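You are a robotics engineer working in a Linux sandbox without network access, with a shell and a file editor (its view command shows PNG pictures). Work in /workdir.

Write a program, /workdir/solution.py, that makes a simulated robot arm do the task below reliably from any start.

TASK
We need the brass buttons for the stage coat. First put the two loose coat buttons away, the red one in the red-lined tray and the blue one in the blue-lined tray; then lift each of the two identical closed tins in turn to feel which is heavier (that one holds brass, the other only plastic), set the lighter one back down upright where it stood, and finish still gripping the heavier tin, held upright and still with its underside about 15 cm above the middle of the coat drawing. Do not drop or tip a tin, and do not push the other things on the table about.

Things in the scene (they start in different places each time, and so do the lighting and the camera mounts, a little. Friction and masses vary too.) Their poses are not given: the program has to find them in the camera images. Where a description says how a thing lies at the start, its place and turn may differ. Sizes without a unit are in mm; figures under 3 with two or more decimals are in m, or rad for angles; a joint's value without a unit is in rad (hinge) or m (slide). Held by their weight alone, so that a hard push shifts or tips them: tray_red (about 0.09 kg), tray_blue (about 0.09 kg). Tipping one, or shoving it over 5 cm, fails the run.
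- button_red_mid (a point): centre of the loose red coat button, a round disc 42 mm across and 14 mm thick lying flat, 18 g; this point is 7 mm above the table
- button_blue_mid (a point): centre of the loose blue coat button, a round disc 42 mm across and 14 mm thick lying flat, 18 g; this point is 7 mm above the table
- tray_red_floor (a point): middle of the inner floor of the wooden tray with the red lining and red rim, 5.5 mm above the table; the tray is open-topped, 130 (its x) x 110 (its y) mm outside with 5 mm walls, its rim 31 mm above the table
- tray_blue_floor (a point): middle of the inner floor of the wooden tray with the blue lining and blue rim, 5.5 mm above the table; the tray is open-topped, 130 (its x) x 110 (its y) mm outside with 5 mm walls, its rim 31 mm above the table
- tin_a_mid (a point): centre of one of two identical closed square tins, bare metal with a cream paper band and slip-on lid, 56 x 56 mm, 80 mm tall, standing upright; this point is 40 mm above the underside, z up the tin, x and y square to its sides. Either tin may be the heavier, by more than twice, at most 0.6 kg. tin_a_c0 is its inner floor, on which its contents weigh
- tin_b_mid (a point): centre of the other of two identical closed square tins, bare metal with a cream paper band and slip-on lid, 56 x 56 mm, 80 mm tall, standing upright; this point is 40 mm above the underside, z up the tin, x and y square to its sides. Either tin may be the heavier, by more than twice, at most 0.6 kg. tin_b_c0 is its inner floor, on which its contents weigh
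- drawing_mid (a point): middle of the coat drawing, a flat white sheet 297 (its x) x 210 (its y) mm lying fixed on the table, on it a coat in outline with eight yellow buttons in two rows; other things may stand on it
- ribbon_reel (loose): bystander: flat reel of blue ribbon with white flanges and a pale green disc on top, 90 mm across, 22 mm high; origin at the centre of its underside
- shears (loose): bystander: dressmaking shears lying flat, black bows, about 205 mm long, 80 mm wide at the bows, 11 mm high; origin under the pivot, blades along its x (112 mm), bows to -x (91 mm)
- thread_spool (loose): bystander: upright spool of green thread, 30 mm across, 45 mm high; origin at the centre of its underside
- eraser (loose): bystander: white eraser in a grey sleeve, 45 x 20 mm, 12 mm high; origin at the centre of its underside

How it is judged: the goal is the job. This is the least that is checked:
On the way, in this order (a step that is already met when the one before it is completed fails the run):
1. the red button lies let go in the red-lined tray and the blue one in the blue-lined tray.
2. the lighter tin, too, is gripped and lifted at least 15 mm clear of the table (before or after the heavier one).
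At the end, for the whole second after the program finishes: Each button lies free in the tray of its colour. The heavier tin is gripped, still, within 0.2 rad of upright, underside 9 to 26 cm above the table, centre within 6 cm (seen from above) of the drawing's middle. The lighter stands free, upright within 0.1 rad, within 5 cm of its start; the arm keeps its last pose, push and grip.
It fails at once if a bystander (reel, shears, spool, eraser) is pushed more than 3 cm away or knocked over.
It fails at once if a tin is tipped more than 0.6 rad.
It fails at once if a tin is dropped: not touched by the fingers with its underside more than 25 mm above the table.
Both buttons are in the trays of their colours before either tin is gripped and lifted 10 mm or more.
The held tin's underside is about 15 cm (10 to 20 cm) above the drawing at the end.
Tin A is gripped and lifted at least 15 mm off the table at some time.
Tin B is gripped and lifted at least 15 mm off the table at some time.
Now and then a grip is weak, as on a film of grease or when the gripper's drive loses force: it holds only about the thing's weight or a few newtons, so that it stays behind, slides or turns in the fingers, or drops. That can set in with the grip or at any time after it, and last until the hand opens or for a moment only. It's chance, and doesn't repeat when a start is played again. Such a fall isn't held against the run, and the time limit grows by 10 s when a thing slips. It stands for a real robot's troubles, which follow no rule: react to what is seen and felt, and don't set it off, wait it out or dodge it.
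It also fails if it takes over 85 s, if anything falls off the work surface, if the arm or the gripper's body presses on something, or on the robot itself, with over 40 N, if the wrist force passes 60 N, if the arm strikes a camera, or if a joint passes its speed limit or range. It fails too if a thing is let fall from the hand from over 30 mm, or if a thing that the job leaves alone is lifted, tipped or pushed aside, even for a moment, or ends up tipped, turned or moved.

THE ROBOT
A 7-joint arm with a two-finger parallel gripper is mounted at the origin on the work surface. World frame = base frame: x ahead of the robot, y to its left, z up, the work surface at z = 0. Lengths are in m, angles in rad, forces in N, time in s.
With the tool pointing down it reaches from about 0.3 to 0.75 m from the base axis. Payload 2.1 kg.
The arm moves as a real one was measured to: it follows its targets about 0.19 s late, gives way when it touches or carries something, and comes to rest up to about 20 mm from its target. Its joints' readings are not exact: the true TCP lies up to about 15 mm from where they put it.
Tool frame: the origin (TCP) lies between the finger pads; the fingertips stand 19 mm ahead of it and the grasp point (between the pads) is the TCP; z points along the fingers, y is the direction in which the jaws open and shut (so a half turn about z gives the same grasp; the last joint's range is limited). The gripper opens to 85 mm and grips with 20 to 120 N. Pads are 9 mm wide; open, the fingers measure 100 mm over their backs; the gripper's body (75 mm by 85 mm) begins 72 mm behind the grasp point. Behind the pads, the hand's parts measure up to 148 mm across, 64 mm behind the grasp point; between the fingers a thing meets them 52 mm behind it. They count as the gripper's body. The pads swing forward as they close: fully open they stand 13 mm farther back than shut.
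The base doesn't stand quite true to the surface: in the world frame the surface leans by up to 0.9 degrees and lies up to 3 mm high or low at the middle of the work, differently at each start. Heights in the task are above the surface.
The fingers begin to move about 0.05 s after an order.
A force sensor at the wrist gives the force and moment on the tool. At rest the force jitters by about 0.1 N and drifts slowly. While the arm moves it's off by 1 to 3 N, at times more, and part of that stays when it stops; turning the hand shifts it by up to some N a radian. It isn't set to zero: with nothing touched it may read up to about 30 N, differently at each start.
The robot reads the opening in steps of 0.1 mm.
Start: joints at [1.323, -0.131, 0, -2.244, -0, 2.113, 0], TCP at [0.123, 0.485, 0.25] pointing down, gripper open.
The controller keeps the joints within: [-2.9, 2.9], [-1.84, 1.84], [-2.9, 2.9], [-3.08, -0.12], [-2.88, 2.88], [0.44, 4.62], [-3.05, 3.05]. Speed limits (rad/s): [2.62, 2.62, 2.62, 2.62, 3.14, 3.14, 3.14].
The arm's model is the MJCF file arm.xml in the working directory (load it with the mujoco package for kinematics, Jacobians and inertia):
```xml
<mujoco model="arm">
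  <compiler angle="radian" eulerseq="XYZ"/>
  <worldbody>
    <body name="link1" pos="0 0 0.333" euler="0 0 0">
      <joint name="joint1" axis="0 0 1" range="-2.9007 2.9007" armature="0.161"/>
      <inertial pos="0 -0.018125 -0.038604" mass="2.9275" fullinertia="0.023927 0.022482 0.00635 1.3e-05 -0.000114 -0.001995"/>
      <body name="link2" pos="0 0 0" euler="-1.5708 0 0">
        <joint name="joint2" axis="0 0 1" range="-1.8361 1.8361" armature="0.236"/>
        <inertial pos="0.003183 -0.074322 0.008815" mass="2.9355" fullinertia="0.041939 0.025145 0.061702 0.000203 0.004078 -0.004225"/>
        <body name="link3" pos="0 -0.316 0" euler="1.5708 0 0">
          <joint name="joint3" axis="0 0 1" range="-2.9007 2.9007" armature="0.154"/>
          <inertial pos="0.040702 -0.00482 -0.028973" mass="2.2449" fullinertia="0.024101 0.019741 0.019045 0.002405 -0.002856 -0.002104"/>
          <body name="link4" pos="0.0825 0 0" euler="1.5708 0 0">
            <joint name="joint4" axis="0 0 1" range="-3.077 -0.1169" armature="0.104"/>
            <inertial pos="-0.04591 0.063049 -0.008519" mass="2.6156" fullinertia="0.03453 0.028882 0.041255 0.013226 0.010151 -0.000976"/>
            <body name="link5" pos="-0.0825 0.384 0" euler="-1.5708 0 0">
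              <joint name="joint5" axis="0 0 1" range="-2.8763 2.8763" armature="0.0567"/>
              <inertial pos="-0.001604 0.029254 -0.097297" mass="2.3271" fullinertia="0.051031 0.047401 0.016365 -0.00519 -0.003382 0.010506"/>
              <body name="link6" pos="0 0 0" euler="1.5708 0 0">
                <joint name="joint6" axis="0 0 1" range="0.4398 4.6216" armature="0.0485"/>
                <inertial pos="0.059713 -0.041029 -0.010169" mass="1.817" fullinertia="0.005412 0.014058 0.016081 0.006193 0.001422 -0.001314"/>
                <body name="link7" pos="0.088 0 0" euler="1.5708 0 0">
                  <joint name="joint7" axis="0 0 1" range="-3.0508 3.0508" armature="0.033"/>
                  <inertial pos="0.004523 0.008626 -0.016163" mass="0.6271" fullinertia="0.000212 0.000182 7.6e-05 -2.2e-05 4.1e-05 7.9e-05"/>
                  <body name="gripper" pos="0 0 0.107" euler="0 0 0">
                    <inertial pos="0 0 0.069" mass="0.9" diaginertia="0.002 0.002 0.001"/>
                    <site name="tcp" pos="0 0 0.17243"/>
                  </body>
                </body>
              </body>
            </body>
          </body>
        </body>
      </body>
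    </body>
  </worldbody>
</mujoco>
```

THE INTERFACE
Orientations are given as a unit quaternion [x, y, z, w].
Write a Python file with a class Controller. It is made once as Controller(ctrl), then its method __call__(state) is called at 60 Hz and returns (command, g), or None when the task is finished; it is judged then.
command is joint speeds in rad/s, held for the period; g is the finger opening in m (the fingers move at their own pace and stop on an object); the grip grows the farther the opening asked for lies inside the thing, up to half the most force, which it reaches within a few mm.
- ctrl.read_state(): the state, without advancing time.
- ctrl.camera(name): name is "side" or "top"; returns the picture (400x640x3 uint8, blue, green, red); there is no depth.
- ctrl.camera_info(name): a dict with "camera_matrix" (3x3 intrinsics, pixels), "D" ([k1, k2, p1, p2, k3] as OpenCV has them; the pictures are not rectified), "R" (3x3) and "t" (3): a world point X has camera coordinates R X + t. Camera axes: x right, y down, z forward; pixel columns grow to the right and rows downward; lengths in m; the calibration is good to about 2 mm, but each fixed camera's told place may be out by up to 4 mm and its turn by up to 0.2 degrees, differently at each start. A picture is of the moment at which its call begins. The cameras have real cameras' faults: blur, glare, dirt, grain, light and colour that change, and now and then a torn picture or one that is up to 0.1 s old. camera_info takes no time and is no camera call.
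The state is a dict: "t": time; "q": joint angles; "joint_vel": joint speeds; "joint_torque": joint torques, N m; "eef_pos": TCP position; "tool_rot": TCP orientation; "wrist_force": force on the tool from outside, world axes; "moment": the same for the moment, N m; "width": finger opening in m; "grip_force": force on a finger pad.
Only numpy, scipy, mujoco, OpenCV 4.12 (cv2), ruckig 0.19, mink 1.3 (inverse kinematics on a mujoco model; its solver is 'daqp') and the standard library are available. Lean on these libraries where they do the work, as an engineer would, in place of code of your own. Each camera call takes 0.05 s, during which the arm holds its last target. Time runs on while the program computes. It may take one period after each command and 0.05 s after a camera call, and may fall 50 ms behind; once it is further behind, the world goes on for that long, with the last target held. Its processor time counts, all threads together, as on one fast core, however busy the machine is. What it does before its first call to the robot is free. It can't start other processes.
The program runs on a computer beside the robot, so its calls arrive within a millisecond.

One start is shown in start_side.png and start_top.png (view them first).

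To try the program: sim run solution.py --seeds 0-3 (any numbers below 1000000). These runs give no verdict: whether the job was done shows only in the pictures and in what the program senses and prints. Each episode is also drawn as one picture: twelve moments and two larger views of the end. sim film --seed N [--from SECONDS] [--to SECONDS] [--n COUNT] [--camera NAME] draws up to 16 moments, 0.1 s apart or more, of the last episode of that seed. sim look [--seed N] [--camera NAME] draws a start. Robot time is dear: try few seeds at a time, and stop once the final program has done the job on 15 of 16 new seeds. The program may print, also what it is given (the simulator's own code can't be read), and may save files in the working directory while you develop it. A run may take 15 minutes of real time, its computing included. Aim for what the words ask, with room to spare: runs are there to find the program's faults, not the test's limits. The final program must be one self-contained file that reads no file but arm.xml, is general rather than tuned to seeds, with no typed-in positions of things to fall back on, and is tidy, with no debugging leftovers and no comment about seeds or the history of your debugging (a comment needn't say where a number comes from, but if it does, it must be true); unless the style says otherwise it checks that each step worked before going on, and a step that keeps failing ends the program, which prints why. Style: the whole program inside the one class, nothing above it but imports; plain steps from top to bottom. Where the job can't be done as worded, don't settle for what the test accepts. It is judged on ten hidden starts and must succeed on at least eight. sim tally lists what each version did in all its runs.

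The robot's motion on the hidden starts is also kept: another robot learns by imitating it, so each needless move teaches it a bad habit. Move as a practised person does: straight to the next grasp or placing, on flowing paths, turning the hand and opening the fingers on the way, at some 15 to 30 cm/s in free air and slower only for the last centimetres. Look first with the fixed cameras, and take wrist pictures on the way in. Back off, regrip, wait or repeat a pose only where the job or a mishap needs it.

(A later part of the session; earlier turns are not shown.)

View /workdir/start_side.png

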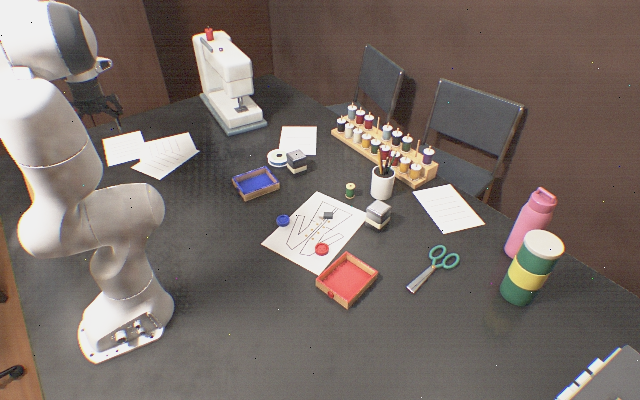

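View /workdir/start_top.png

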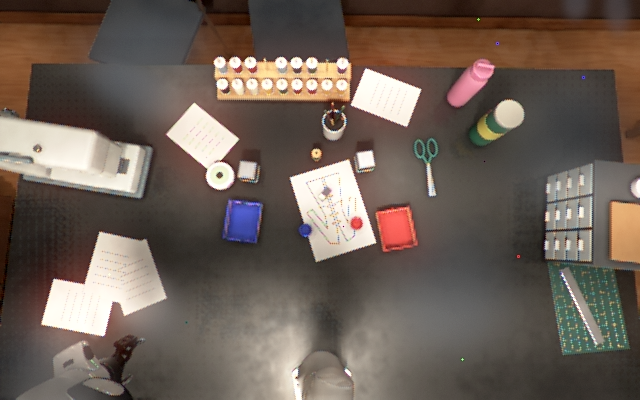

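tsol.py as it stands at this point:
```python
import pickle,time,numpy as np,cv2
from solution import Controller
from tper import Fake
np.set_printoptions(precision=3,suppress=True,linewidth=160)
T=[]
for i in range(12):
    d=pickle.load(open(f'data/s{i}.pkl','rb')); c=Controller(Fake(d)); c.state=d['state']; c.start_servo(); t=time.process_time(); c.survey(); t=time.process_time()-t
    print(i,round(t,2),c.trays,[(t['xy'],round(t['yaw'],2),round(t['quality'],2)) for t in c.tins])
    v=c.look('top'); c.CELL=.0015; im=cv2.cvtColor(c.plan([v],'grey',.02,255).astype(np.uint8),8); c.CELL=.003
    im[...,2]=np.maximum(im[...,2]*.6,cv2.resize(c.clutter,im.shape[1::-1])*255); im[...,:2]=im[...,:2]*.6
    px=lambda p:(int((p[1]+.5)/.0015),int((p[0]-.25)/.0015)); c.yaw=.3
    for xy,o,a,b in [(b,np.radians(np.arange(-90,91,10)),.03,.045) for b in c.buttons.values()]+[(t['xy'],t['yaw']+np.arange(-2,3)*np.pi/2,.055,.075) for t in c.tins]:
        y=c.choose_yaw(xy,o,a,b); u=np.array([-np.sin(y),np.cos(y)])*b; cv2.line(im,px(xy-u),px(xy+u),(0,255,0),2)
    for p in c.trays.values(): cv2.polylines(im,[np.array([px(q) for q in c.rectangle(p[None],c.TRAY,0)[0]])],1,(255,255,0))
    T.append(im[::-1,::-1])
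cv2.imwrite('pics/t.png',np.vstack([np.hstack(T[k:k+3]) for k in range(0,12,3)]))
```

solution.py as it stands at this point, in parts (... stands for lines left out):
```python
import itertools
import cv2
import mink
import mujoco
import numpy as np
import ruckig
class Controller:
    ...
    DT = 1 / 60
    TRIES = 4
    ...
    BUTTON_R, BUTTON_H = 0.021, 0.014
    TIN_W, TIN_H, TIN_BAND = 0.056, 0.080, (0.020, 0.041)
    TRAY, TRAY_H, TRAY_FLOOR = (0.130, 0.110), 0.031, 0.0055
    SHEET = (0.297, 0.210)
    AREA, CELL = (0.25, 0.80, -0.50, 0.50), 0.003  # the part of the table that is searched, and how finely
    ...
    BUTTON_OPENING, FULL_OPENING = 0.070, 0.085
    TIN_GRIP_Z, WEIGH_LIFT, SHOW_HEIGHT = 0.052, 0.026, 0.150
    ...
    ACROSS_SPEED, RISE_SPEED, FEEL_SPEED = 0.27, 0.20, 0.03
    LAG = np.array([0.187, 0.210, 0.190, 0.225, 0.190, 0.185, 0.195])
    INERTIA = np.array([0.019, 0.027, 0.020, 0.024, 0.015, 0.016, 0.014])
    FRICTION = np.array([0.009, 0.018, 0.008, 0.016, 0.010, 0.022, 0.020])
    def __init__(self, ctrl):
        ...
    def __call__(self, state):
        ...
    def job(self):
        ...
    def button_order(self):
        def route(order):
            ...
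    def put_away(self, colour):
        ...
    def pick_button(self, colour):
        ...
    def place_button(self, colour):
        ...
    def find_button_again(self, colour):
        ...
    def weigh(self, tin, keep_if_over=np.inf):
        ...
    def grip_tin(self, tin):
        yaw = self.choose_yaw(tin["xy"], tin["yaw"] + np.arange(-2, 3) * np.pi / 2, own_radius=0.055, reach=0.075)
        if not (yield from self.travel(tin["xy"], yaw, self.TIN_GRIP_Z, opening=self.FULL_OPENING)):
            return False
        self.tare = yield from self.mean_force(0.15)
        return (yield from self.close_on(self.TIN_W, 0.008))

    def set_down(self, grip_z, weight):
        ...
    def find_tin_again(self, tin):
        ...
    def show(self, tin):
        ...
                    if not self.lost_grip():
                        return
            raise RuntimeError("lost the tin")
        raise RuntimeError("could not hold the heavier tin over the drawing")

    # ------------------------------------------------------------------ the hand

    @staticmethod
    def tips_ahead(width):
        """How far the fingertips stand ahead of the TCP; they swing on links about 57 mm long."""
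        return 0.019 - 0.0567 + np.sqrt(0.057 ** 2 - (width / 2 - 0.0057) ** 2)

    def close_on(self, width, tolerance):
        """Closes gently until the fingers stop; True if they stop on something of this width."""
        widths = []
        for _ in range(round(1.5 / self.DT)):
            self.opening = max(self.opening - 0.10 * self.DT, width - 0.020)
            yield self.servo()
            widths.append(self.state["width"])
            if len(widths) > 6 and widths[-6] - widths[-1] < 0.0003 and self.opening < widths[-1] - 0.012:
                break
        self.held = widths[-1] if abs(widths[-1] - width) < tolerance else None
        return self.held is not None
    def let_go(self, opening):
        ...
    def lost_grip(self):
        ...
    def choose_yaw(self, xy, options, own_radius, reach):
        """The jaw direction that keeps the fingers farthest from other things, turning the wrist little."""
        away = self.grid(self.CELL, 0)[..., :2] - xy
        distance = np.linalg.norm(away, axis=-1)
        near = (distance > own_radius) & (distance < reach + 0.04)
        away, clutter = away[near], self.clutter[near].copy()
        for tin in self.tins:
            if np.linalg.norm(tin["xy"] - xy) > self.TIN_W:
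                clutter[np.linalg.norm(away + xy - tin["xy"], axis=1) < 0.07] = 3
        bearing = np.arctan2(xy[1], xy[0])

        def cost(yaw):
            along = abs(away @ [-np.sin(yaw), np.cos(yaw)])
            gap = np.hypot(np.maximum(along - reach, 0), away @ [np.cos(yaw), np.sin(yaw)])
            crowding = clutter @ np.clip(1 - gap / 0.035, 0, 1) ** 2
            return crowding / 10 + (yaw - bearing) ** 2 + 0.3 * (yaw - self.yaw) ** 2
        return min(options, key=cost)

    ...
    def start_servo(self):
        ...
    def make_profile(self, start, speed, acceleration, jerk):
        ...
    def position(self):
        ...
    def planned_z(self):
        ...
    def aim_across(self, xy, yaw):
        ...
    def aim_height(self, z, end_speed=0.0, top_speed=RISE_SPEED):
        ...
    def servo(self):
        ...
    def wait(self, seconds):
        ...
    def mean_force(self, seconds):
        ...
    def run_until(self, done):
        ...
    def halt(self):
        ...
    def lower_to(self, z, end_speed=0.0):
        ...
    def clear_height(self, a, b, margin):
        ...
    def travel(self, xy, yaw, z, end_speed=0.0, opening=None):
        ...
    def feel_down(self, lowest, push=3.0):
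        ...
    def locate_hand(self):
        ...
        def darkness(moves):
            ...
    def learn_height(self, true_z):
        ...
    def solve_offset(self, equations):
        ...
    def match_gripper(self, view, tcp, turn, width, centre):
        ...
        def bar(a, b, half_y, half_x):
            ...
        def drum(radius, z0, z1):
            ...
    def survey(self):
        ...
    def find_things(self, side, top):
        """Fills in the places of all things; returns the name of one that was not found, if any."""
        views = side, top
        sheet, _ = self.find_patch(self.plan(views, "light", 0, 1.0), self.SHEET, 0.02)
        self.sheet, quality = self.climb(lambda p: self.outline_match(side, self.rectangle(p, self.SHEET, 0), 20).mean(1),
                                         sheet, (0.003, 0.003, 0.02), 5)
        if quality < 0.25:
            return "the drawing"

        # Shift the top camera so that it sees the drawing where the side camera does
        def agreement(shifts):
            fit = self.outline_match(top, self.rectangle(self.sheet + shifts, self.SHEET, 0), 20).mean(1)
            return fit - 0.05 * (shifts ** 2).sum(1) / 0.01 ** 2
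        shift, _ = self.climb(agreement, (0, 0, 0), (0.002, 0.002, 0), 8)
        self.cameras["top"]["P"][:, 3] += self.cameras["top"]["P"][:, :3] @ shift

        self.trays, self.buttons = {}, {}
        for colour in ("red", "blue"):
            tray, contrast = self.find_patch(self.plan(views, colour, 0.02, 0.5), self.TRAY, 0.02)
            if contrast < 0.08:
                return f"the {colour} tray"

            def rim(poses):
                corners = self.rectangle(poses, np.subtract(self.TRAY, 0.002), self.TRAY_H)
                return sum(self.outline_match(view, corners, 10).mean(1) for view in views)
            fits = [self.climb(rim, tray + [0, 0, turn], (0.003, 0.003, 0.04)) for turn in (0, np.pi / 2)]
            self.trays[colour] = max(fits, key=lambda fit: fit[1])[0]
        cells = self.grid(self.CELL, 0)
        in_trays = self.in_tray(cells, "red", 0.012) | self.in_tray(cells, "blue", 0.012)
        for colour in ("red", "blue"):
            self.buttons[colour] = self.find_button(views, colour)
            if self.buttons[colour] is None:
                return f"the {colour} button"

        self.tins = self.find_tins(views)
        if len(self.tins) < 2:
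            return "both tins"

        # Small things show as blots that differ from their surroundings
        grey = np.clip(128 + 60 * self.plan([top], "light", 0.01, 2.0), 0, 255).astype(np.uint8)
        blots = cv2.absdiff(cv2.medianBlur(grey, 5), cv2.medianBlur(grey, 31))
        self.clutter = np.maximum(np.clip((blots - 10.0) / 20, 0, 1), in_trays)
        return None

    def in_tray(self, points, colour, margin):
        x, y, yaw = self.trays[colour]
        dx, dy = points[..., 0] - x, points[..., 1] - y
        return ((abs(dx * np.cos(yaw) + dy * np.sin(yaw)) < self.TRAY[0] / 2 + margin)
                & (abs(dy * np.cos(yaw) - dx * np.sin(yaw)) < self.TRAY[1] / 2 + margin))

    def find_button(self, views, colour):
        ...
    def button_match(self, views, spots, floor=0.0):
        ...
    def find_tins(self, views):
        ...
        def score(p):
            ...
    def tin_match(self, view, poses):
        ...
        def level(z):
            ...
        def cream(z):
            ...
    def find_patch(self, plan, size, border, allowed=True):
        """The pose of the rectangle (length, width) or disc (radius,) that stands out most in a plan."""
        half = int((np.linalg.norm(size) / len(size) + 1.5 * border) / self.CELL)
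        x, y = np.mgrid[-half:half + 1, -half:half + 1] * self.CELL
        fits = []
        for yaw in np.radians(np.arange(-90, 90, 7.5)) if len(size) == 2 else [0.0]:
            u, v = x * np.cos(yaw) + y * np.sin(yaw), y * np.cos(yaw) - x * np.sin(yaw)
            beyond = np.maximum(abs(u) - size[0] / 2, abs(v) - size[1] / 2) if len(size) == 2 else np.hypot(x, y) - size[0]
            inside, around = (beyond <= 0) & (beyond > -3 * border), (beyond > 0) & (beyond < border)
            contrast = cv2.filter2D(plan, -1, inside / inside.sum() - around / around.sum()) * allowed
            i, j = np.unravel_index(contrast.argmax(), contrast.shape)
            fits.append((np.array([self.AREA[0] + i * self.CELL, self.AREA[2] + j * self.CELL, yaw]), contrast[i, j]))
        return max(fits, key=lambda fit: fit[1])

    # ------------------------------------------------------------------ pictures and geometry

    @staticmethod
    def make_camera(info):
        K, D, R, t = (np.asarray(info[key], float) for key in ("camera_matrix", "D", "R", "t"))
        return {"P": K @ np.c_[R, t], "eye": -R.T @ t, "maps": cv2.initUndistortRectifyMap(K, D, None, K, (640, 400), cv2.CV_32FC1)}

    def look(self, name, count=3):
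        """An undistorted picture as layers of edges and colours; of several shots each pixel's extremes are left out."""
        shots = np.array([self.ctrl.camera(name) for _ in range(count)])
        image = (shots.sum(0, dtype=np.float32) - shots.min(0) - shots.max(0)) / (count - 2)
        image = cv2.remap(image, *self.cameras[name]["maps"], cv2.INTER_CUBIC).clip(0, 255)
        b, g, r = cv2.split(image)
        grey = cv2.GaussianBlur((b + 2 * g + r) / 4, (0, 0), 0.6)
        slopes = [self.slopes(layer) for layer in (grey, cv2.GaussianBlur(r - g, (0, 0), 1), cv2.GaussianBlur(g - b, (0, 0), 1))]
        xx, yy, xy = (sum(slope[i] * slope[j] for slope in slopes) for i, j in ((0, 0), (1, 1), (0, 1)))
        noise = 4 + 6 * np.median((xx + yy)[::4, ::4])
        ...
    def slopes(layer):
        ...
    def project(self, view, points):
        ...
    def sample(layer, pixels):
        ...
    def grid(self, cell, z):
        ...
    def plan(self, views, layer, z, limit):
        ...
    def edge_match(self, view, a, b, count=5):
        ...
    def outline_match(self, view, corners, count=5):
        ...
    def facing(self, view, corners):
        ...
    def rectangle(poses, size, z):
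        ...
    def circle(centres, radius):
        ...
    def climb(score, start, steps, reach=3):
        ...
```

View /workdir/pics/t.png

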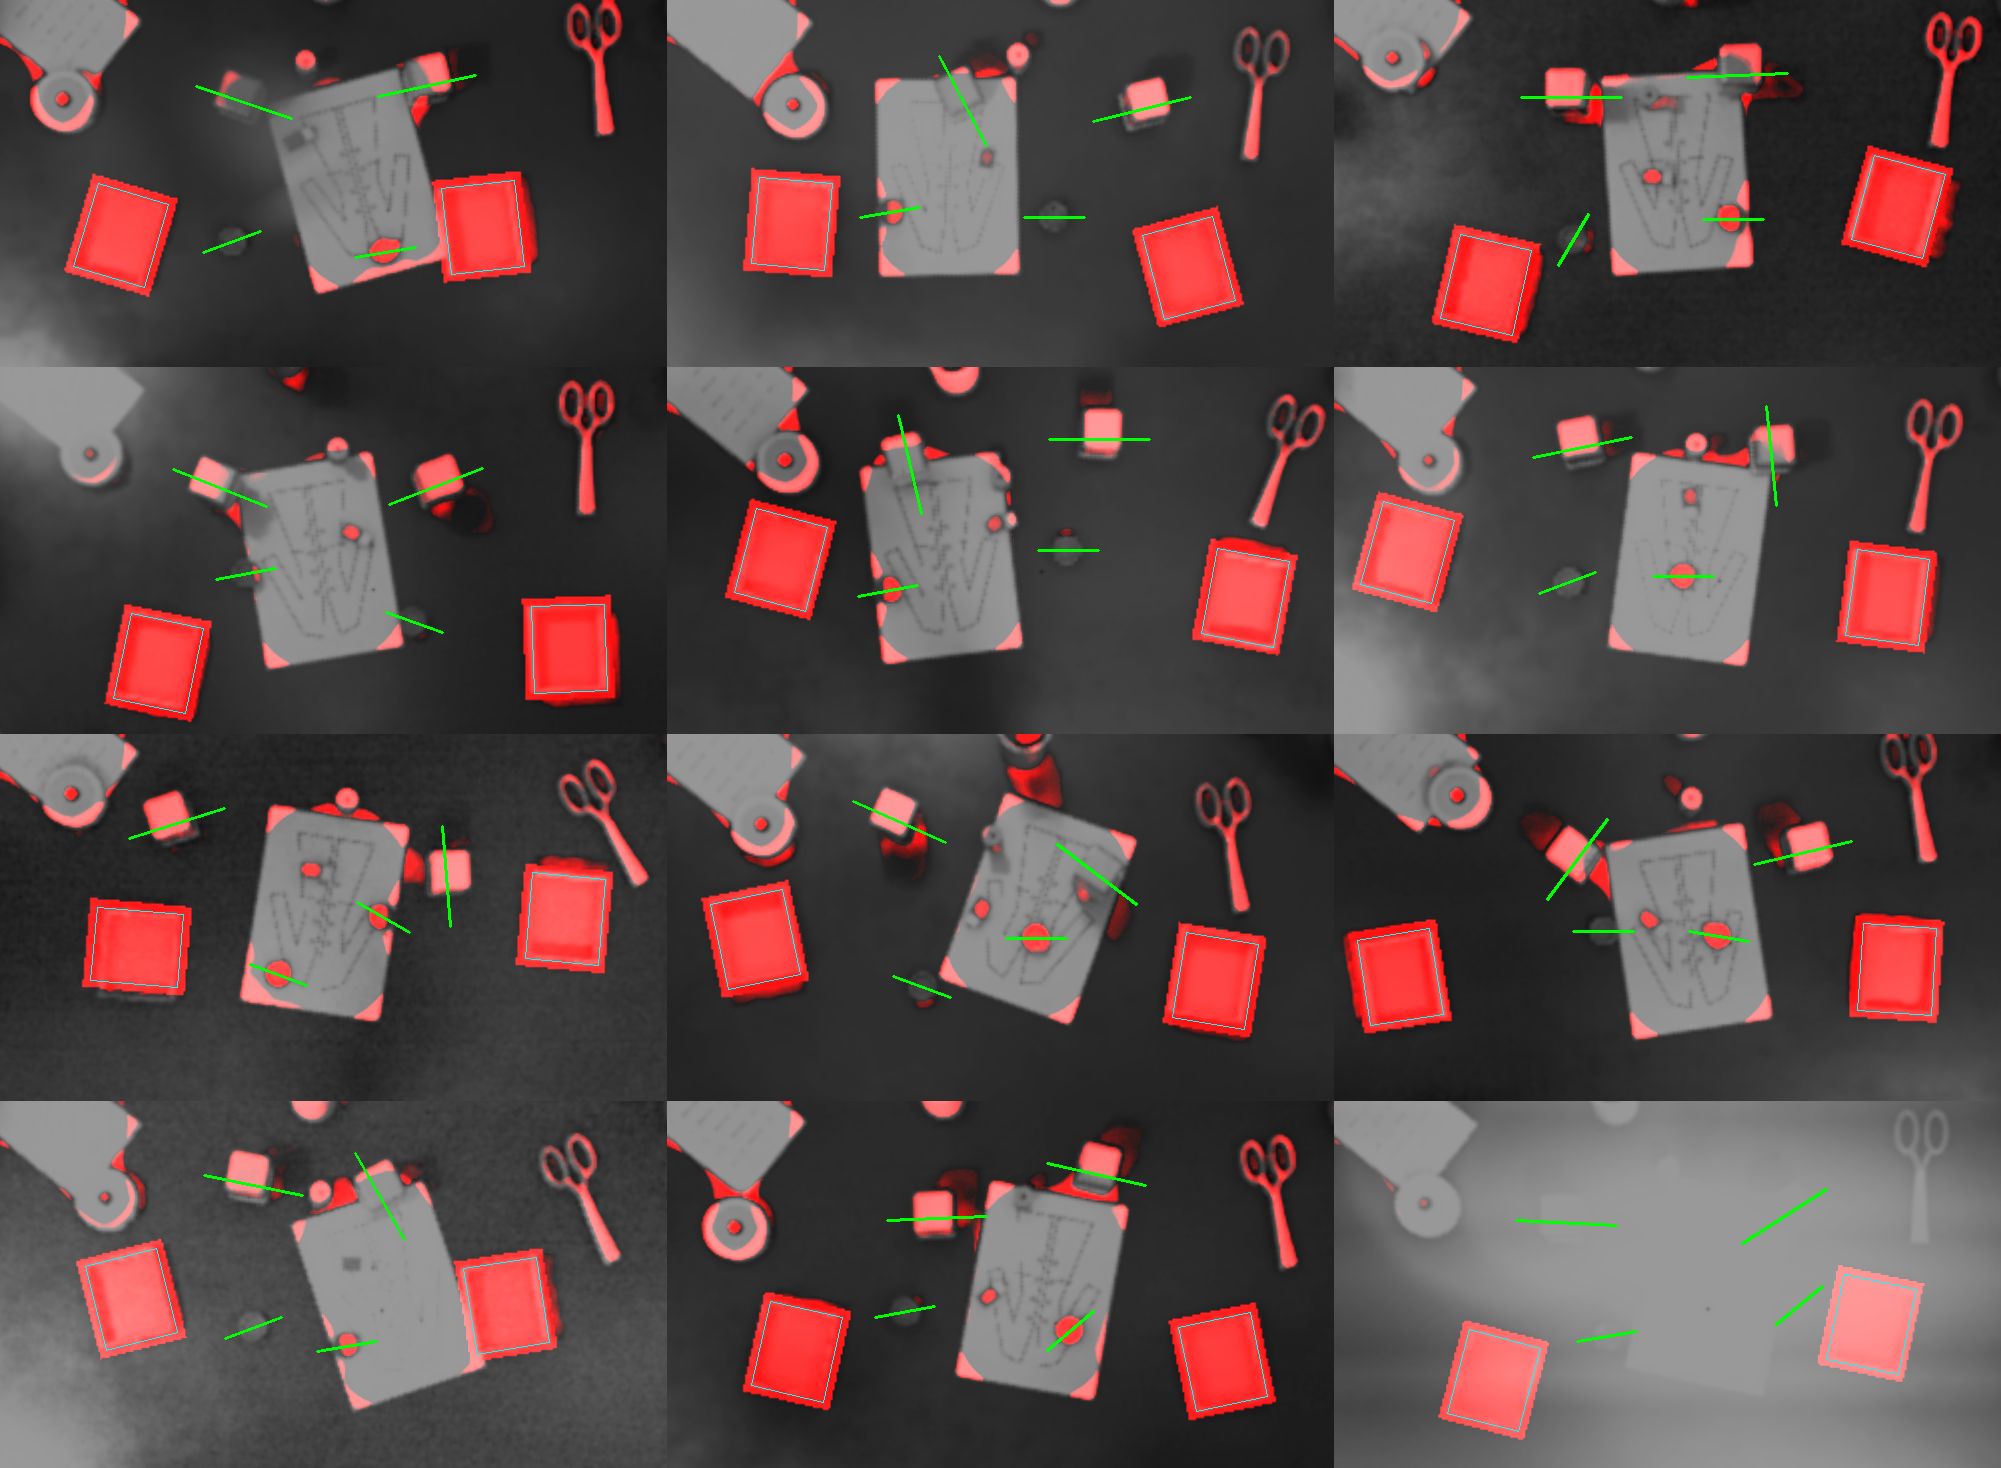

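```bash
cd /workdir; python - <<'E'
s=open('solution.py').read()
def rep(a,b):
    global s
    assert s.count(a)==1,a
    s=s.replace(a,b)
rep('''        # Small things show as blots that differ from their surroundings
        grey = np.clip(128 + 60 * self.plan([top], "light", 0.01, 2.0), 0, 255).astype(np.uint8)
        blots = cv2.absdiff(cv2.medianBlur(grey, 5), cv2.medianBlur(grey, 31))
        self.clutter = np.maximum(np.clip((blots - 10.0) / 20, 0, 1), in_trays)
''','''        # Other things show as dark blots on the drawing and as light ones on the table
        light = np.clip(128 + 60 * self.plan([top], "light", 0, 2.0), 0, 255).astype(np.uint8)
        blots = (cv2.medianBlur(light, 3).astype(float) - cv2.medianBlur(light, 31)) / 60
        off_sheet = self.outside_by(cells, self.sheet, self.SHEET)
        blots *= np.sign(off_sheet) * (abs(off_sheet) > 0.008)
        self.clutter = cv2.morphologyEx((blots > 0.3).astype(np.uint8), cv2.MORPH_OPEN, np.ones((3, 3))) > 0
        self.clutter |= self.in_tray(cells, "red", 0.003) | self.in_tray(cells, "blue", 0.003)
''')
rep('''        in_trays = self.in_tray(cells, "red", 0.012) | self.in_tray(cells, "blue", 0.012)
''','')
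rep('''        x, y, yaw = self.trays[colour]
        dx, dy = points[..., 0] - x, points[..., 1] - y
        return ((abs(dx * np.cos(yaw) + dy * np.sin(yaw)) < self.TRAY[0] / 2 + margin)
                & (abs(dy * np.cos(yaw) - dx * np.sin(yaw)) < self.TRAY[1] / 2 + margin))
''','''        return self.outside_by(points, self.trays[colour], self.TRAY) < margin
''')
rep('''    @staticmethod
    def rectangle(''','''    @staticmethod
    def outside_by(points, pose, size):
        """How far points lie outside a rectangle (length, width) or a disc (radius,); negative inside."""
        x, y, cos, sin = points[..., 0] - pose[0], points[..., 1] - pose[1], np.cos(pose[2]), np.sin(pose[2])
        if len(size) == 1:
            return np.hypot(x, y) - size[0]
        return np.maximum(abs(x * cos + y * sin) - size[0] / 2, abs(y * cos - x * sin) - size[1] / 2)

    @staticmethod
    def rectangle(''')
rep('''        x, y = np.mgrid[-half:half + 1, -half:half + 1] * self.CELL
''','''        cells = np.dstack(np.mgrid[-half:half + 1, -half:half + 1] * self.CELL)
''')
rep('''            u, v = x * np.cos(yaw) + y * np.sin(yaw), y * np.cos(yaw) - x * np.sin(yaw)
            beyond = np.maximum(abs(u) - size[0] / 2, abs(v) - size[1] / 2) if len(size) == 2 else np.hypot(x, y) - size[0]
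''','''            beyond = self.outside_by(cells, (0, 0, yaw), size)
''')
rep("(0.003, 0.003, 0.04)) for turn","(0.004, 0.004, 0.05), 4) for turn")
a=s.index("        away = self.grid(self.CELL, 0)[..., :2] - xy"); b=s.index("        return min(options, key=cost)")
s=s[:a]+'''        cells = self.grid(self.CELL, 0)[..., :2]
        taken = self.clutter & (np.linalg.norm(cells - xy, axis=-1) > own_radius)
        for tin in self.tins:
            if np.linalg.norm(tin["xy"] - xy) > self.TIN_W:
                taken |= np.linalg.norm(cells - tin["xy"], axis=-1) < 0.06
        away = cells[taken] - xy
        away = away[np.linalg.norm(away, axis=1) < reach + 0.03]
        bearing = np.arctan2(xy[1], xy[0])

        def cost(yaw):
            along = abs(away @ [-np.sin(yaw), np.cos(yaw)])
            gap = np.hypot(np.maximum(along - reach, 0), away @ [np.cos(yaw), np.sin(yaw)]).min(initial=0.03)
            return 5 * (1 - gap / 0.03) ** 2 + (yaw - bearing) ** 2 + 0.3 * (yaw - self.yaw) ** 2
'''+s[b:]
rep("own_radius=0.055, reach=0.075","own_radius=0.070, reach=0.070")
open('solution.py','w').write(s)
E
sed -i 's/,.055,.075)/,.07,.07)/; s/cv2.resize(c.clutter,/cv2.resize(c.clutter*1.,/' tsol.py; python -m cProfile -s cumtime tsol.py | cut -c1-150 | head -45
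```

View /workdir/pics/t.png

```text
0 1.55 {'red': array([ 0.447,  0.318, -0.292]), 'blue': array([ 0.46 , -0.224,  0.115])} [(array([0.647, 0.135]), np.float64(1.25), np.float64(0.64)),
1 1.72 {'red': array([ 0.398, -0.282,  0.262]), 'blue': array([ 0.465,  0.313, -0.08 ])} [(array([ 0.636, -0.212]), np.float64(0.24), np.float64(0.73)
2 1.87 {'red': array([ 0.373,  0.272, -0.232]), 'blue': array([ 0.49 , -0.346, -0.27 ])} [(array([0.654, 0.145]), np.float64(0.0), np.float64(0.77)), 
3 1.75 {'red': array([ 0.377, -0.354,  0.038]), 'blue': array([ 0.355,  0.263, -0.193])} [(array([ 0.622, -0.153]), np.float64(0.37), np.float64(0.73)
4 1.64 {'red': array([ 0.511,  0.33 , -0.254]), 'blue': array([ 0.453, -0.372, -0.197])} [(array([ 0.692, -0.148]), np.float64(0.0), np.float64(0.71))
5 1.81 {'red': array([ 0.455, -0.33 , -0.131]), 'blue': array([ 0.522,  0.39 , -0.27 ])} [(array([0.68 , 0.128]), np.float64(0.2), np.float64(0.73)), 
6 1.8 {'red': array([0.47 , 0.293, 3.061]), 'blue': array([ 0.523, -0.347, -0.089])} [(array([ 0.586, -0.169]), np.float64(0.08), np.float64(0.74)), (
7 1.79 {'red': array([ 0.433, -0.322,  2.981]), 'blue': array([0.492, 0.368, 0.2  ])} [(array([0.668, 0.152]), np.float64(1.15), np.float64(0.63)), (a
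8 1.79 {'red': array([0.428, 0.401, 0.177]), 'blue': array([ 0.447, -0.344, -0.061])} [(array([ 0.622, -0.204]), np.float64(0.24), np.float64(0.76)), 
9 1.85 {'red': array([ 0.494, -0.259,  0.161]), 'blue': array([0.504, 0.304, 0.254])} [(array([0.674, 0.121]), np.float64(1.37), np.float64(0.65)), (a
10 1.94 {'red': array([ 0.424,  0.306, -0.224]), 'blue': array([ 0.409, -0.334,  0.2  ])} [(array([0.624, 0.096]), np.float64(0.04), np.float64(0.76))
11 1.84 {'red': array([ 0.38 ,  0.261, -0.254]), 'blue': array([ 0.464, -0.312,  2.931])} [(array([0.618, 0.152]), np.float64(-0.05), np.float64(0.6))
         1596383 function calls (1581135 primitive calls) in 11.980 seconds

   Ordered by: cumulative time

   ncalls  tottime  percall  cumtime  percall filename:lineno(function)
    438/1    0.006    0.000   11.982   11.982 {built-in method builtins.exec}
        1    0.068    0.068   11.982   11.982 tsol.py:1(<module>)
       12    0.001    0.000   10.013    0.834 solution.py:436(survey)
       12    0.012    0.001    9.188    0.766 solution.py:444(find_things)
       60    0.194    0.003    4.694    0.078 solution.py:547(find_patch)
      888    4.285    0.005    4.285    0.005 {filter2D}
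3300/2532    0.128    0.000    3.532    0.001 {built-in method builtins.sum}
       12    0.026    0.002    3.208    0.267 solution.py:508(find_tins)
       64    0.005    0.000    2.470    0.039 __init__.py:1(<module>)
     1812    0.012    0.000    2.468    0.001 solution.py:616(outline_match)
     2040    0.203    0.000    2.459    0.001 solution.py:608(edge_match)
      168    0.024    0.000    2.254    0.013 solution.py:645(climb)
    13716    0.118    0.000    1.827    0.000 solution.py:592(sample)
      228    0.004    0.000    1.817    0.008 solution.py:516(score)
      456    0.022    0.000    1.783    0.004 solution.py:529(tin_match)
    13560    0.123    0.000    1.582    0.000 solution.py:612(<genexpr>)
       36    0.243    0.007    1.198    0.033 solution.py:567(look)
       36    0.000    0.000    1.104    0.031 solution.py:514(<genexpr>)
     6276    0.906    0.000    1.021    0.000 solution.py:587(project)
    13752    0.963    0.000    0.963    0.000 {remap}
    13716    0.156    0.000    0.959    0.000 _arraypad_impl.py:544(pad)
    565/5    0.005    0.000    0.719    0.144 <frozen importlib._bootstrap>:1349(_find_and_load)
    564/5    0.003    0.000    0.718    0.144 <frozen importlib._bootstrap>:1304(_find_and_load_unlocked)
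    517/5    0.003    0.000    0.718    0.144 <frozen importlib._bootstrap>:911(_load_unlocked)
    428/5    0.002    0.000    0.718    0.144 <frozen importlib._bootstrap_external>:1017(exec_module)
  1265/12    0.005    0.000    0.716    0.060 <frozen importlib._bootstrap>:480(_call_with_frames_removed)
       84    0.004    0.000    0.602    0.007 solution.py:603(plan)
        2    0.000    0.000    0.534    0.267 solution.py:1(<module>)
```

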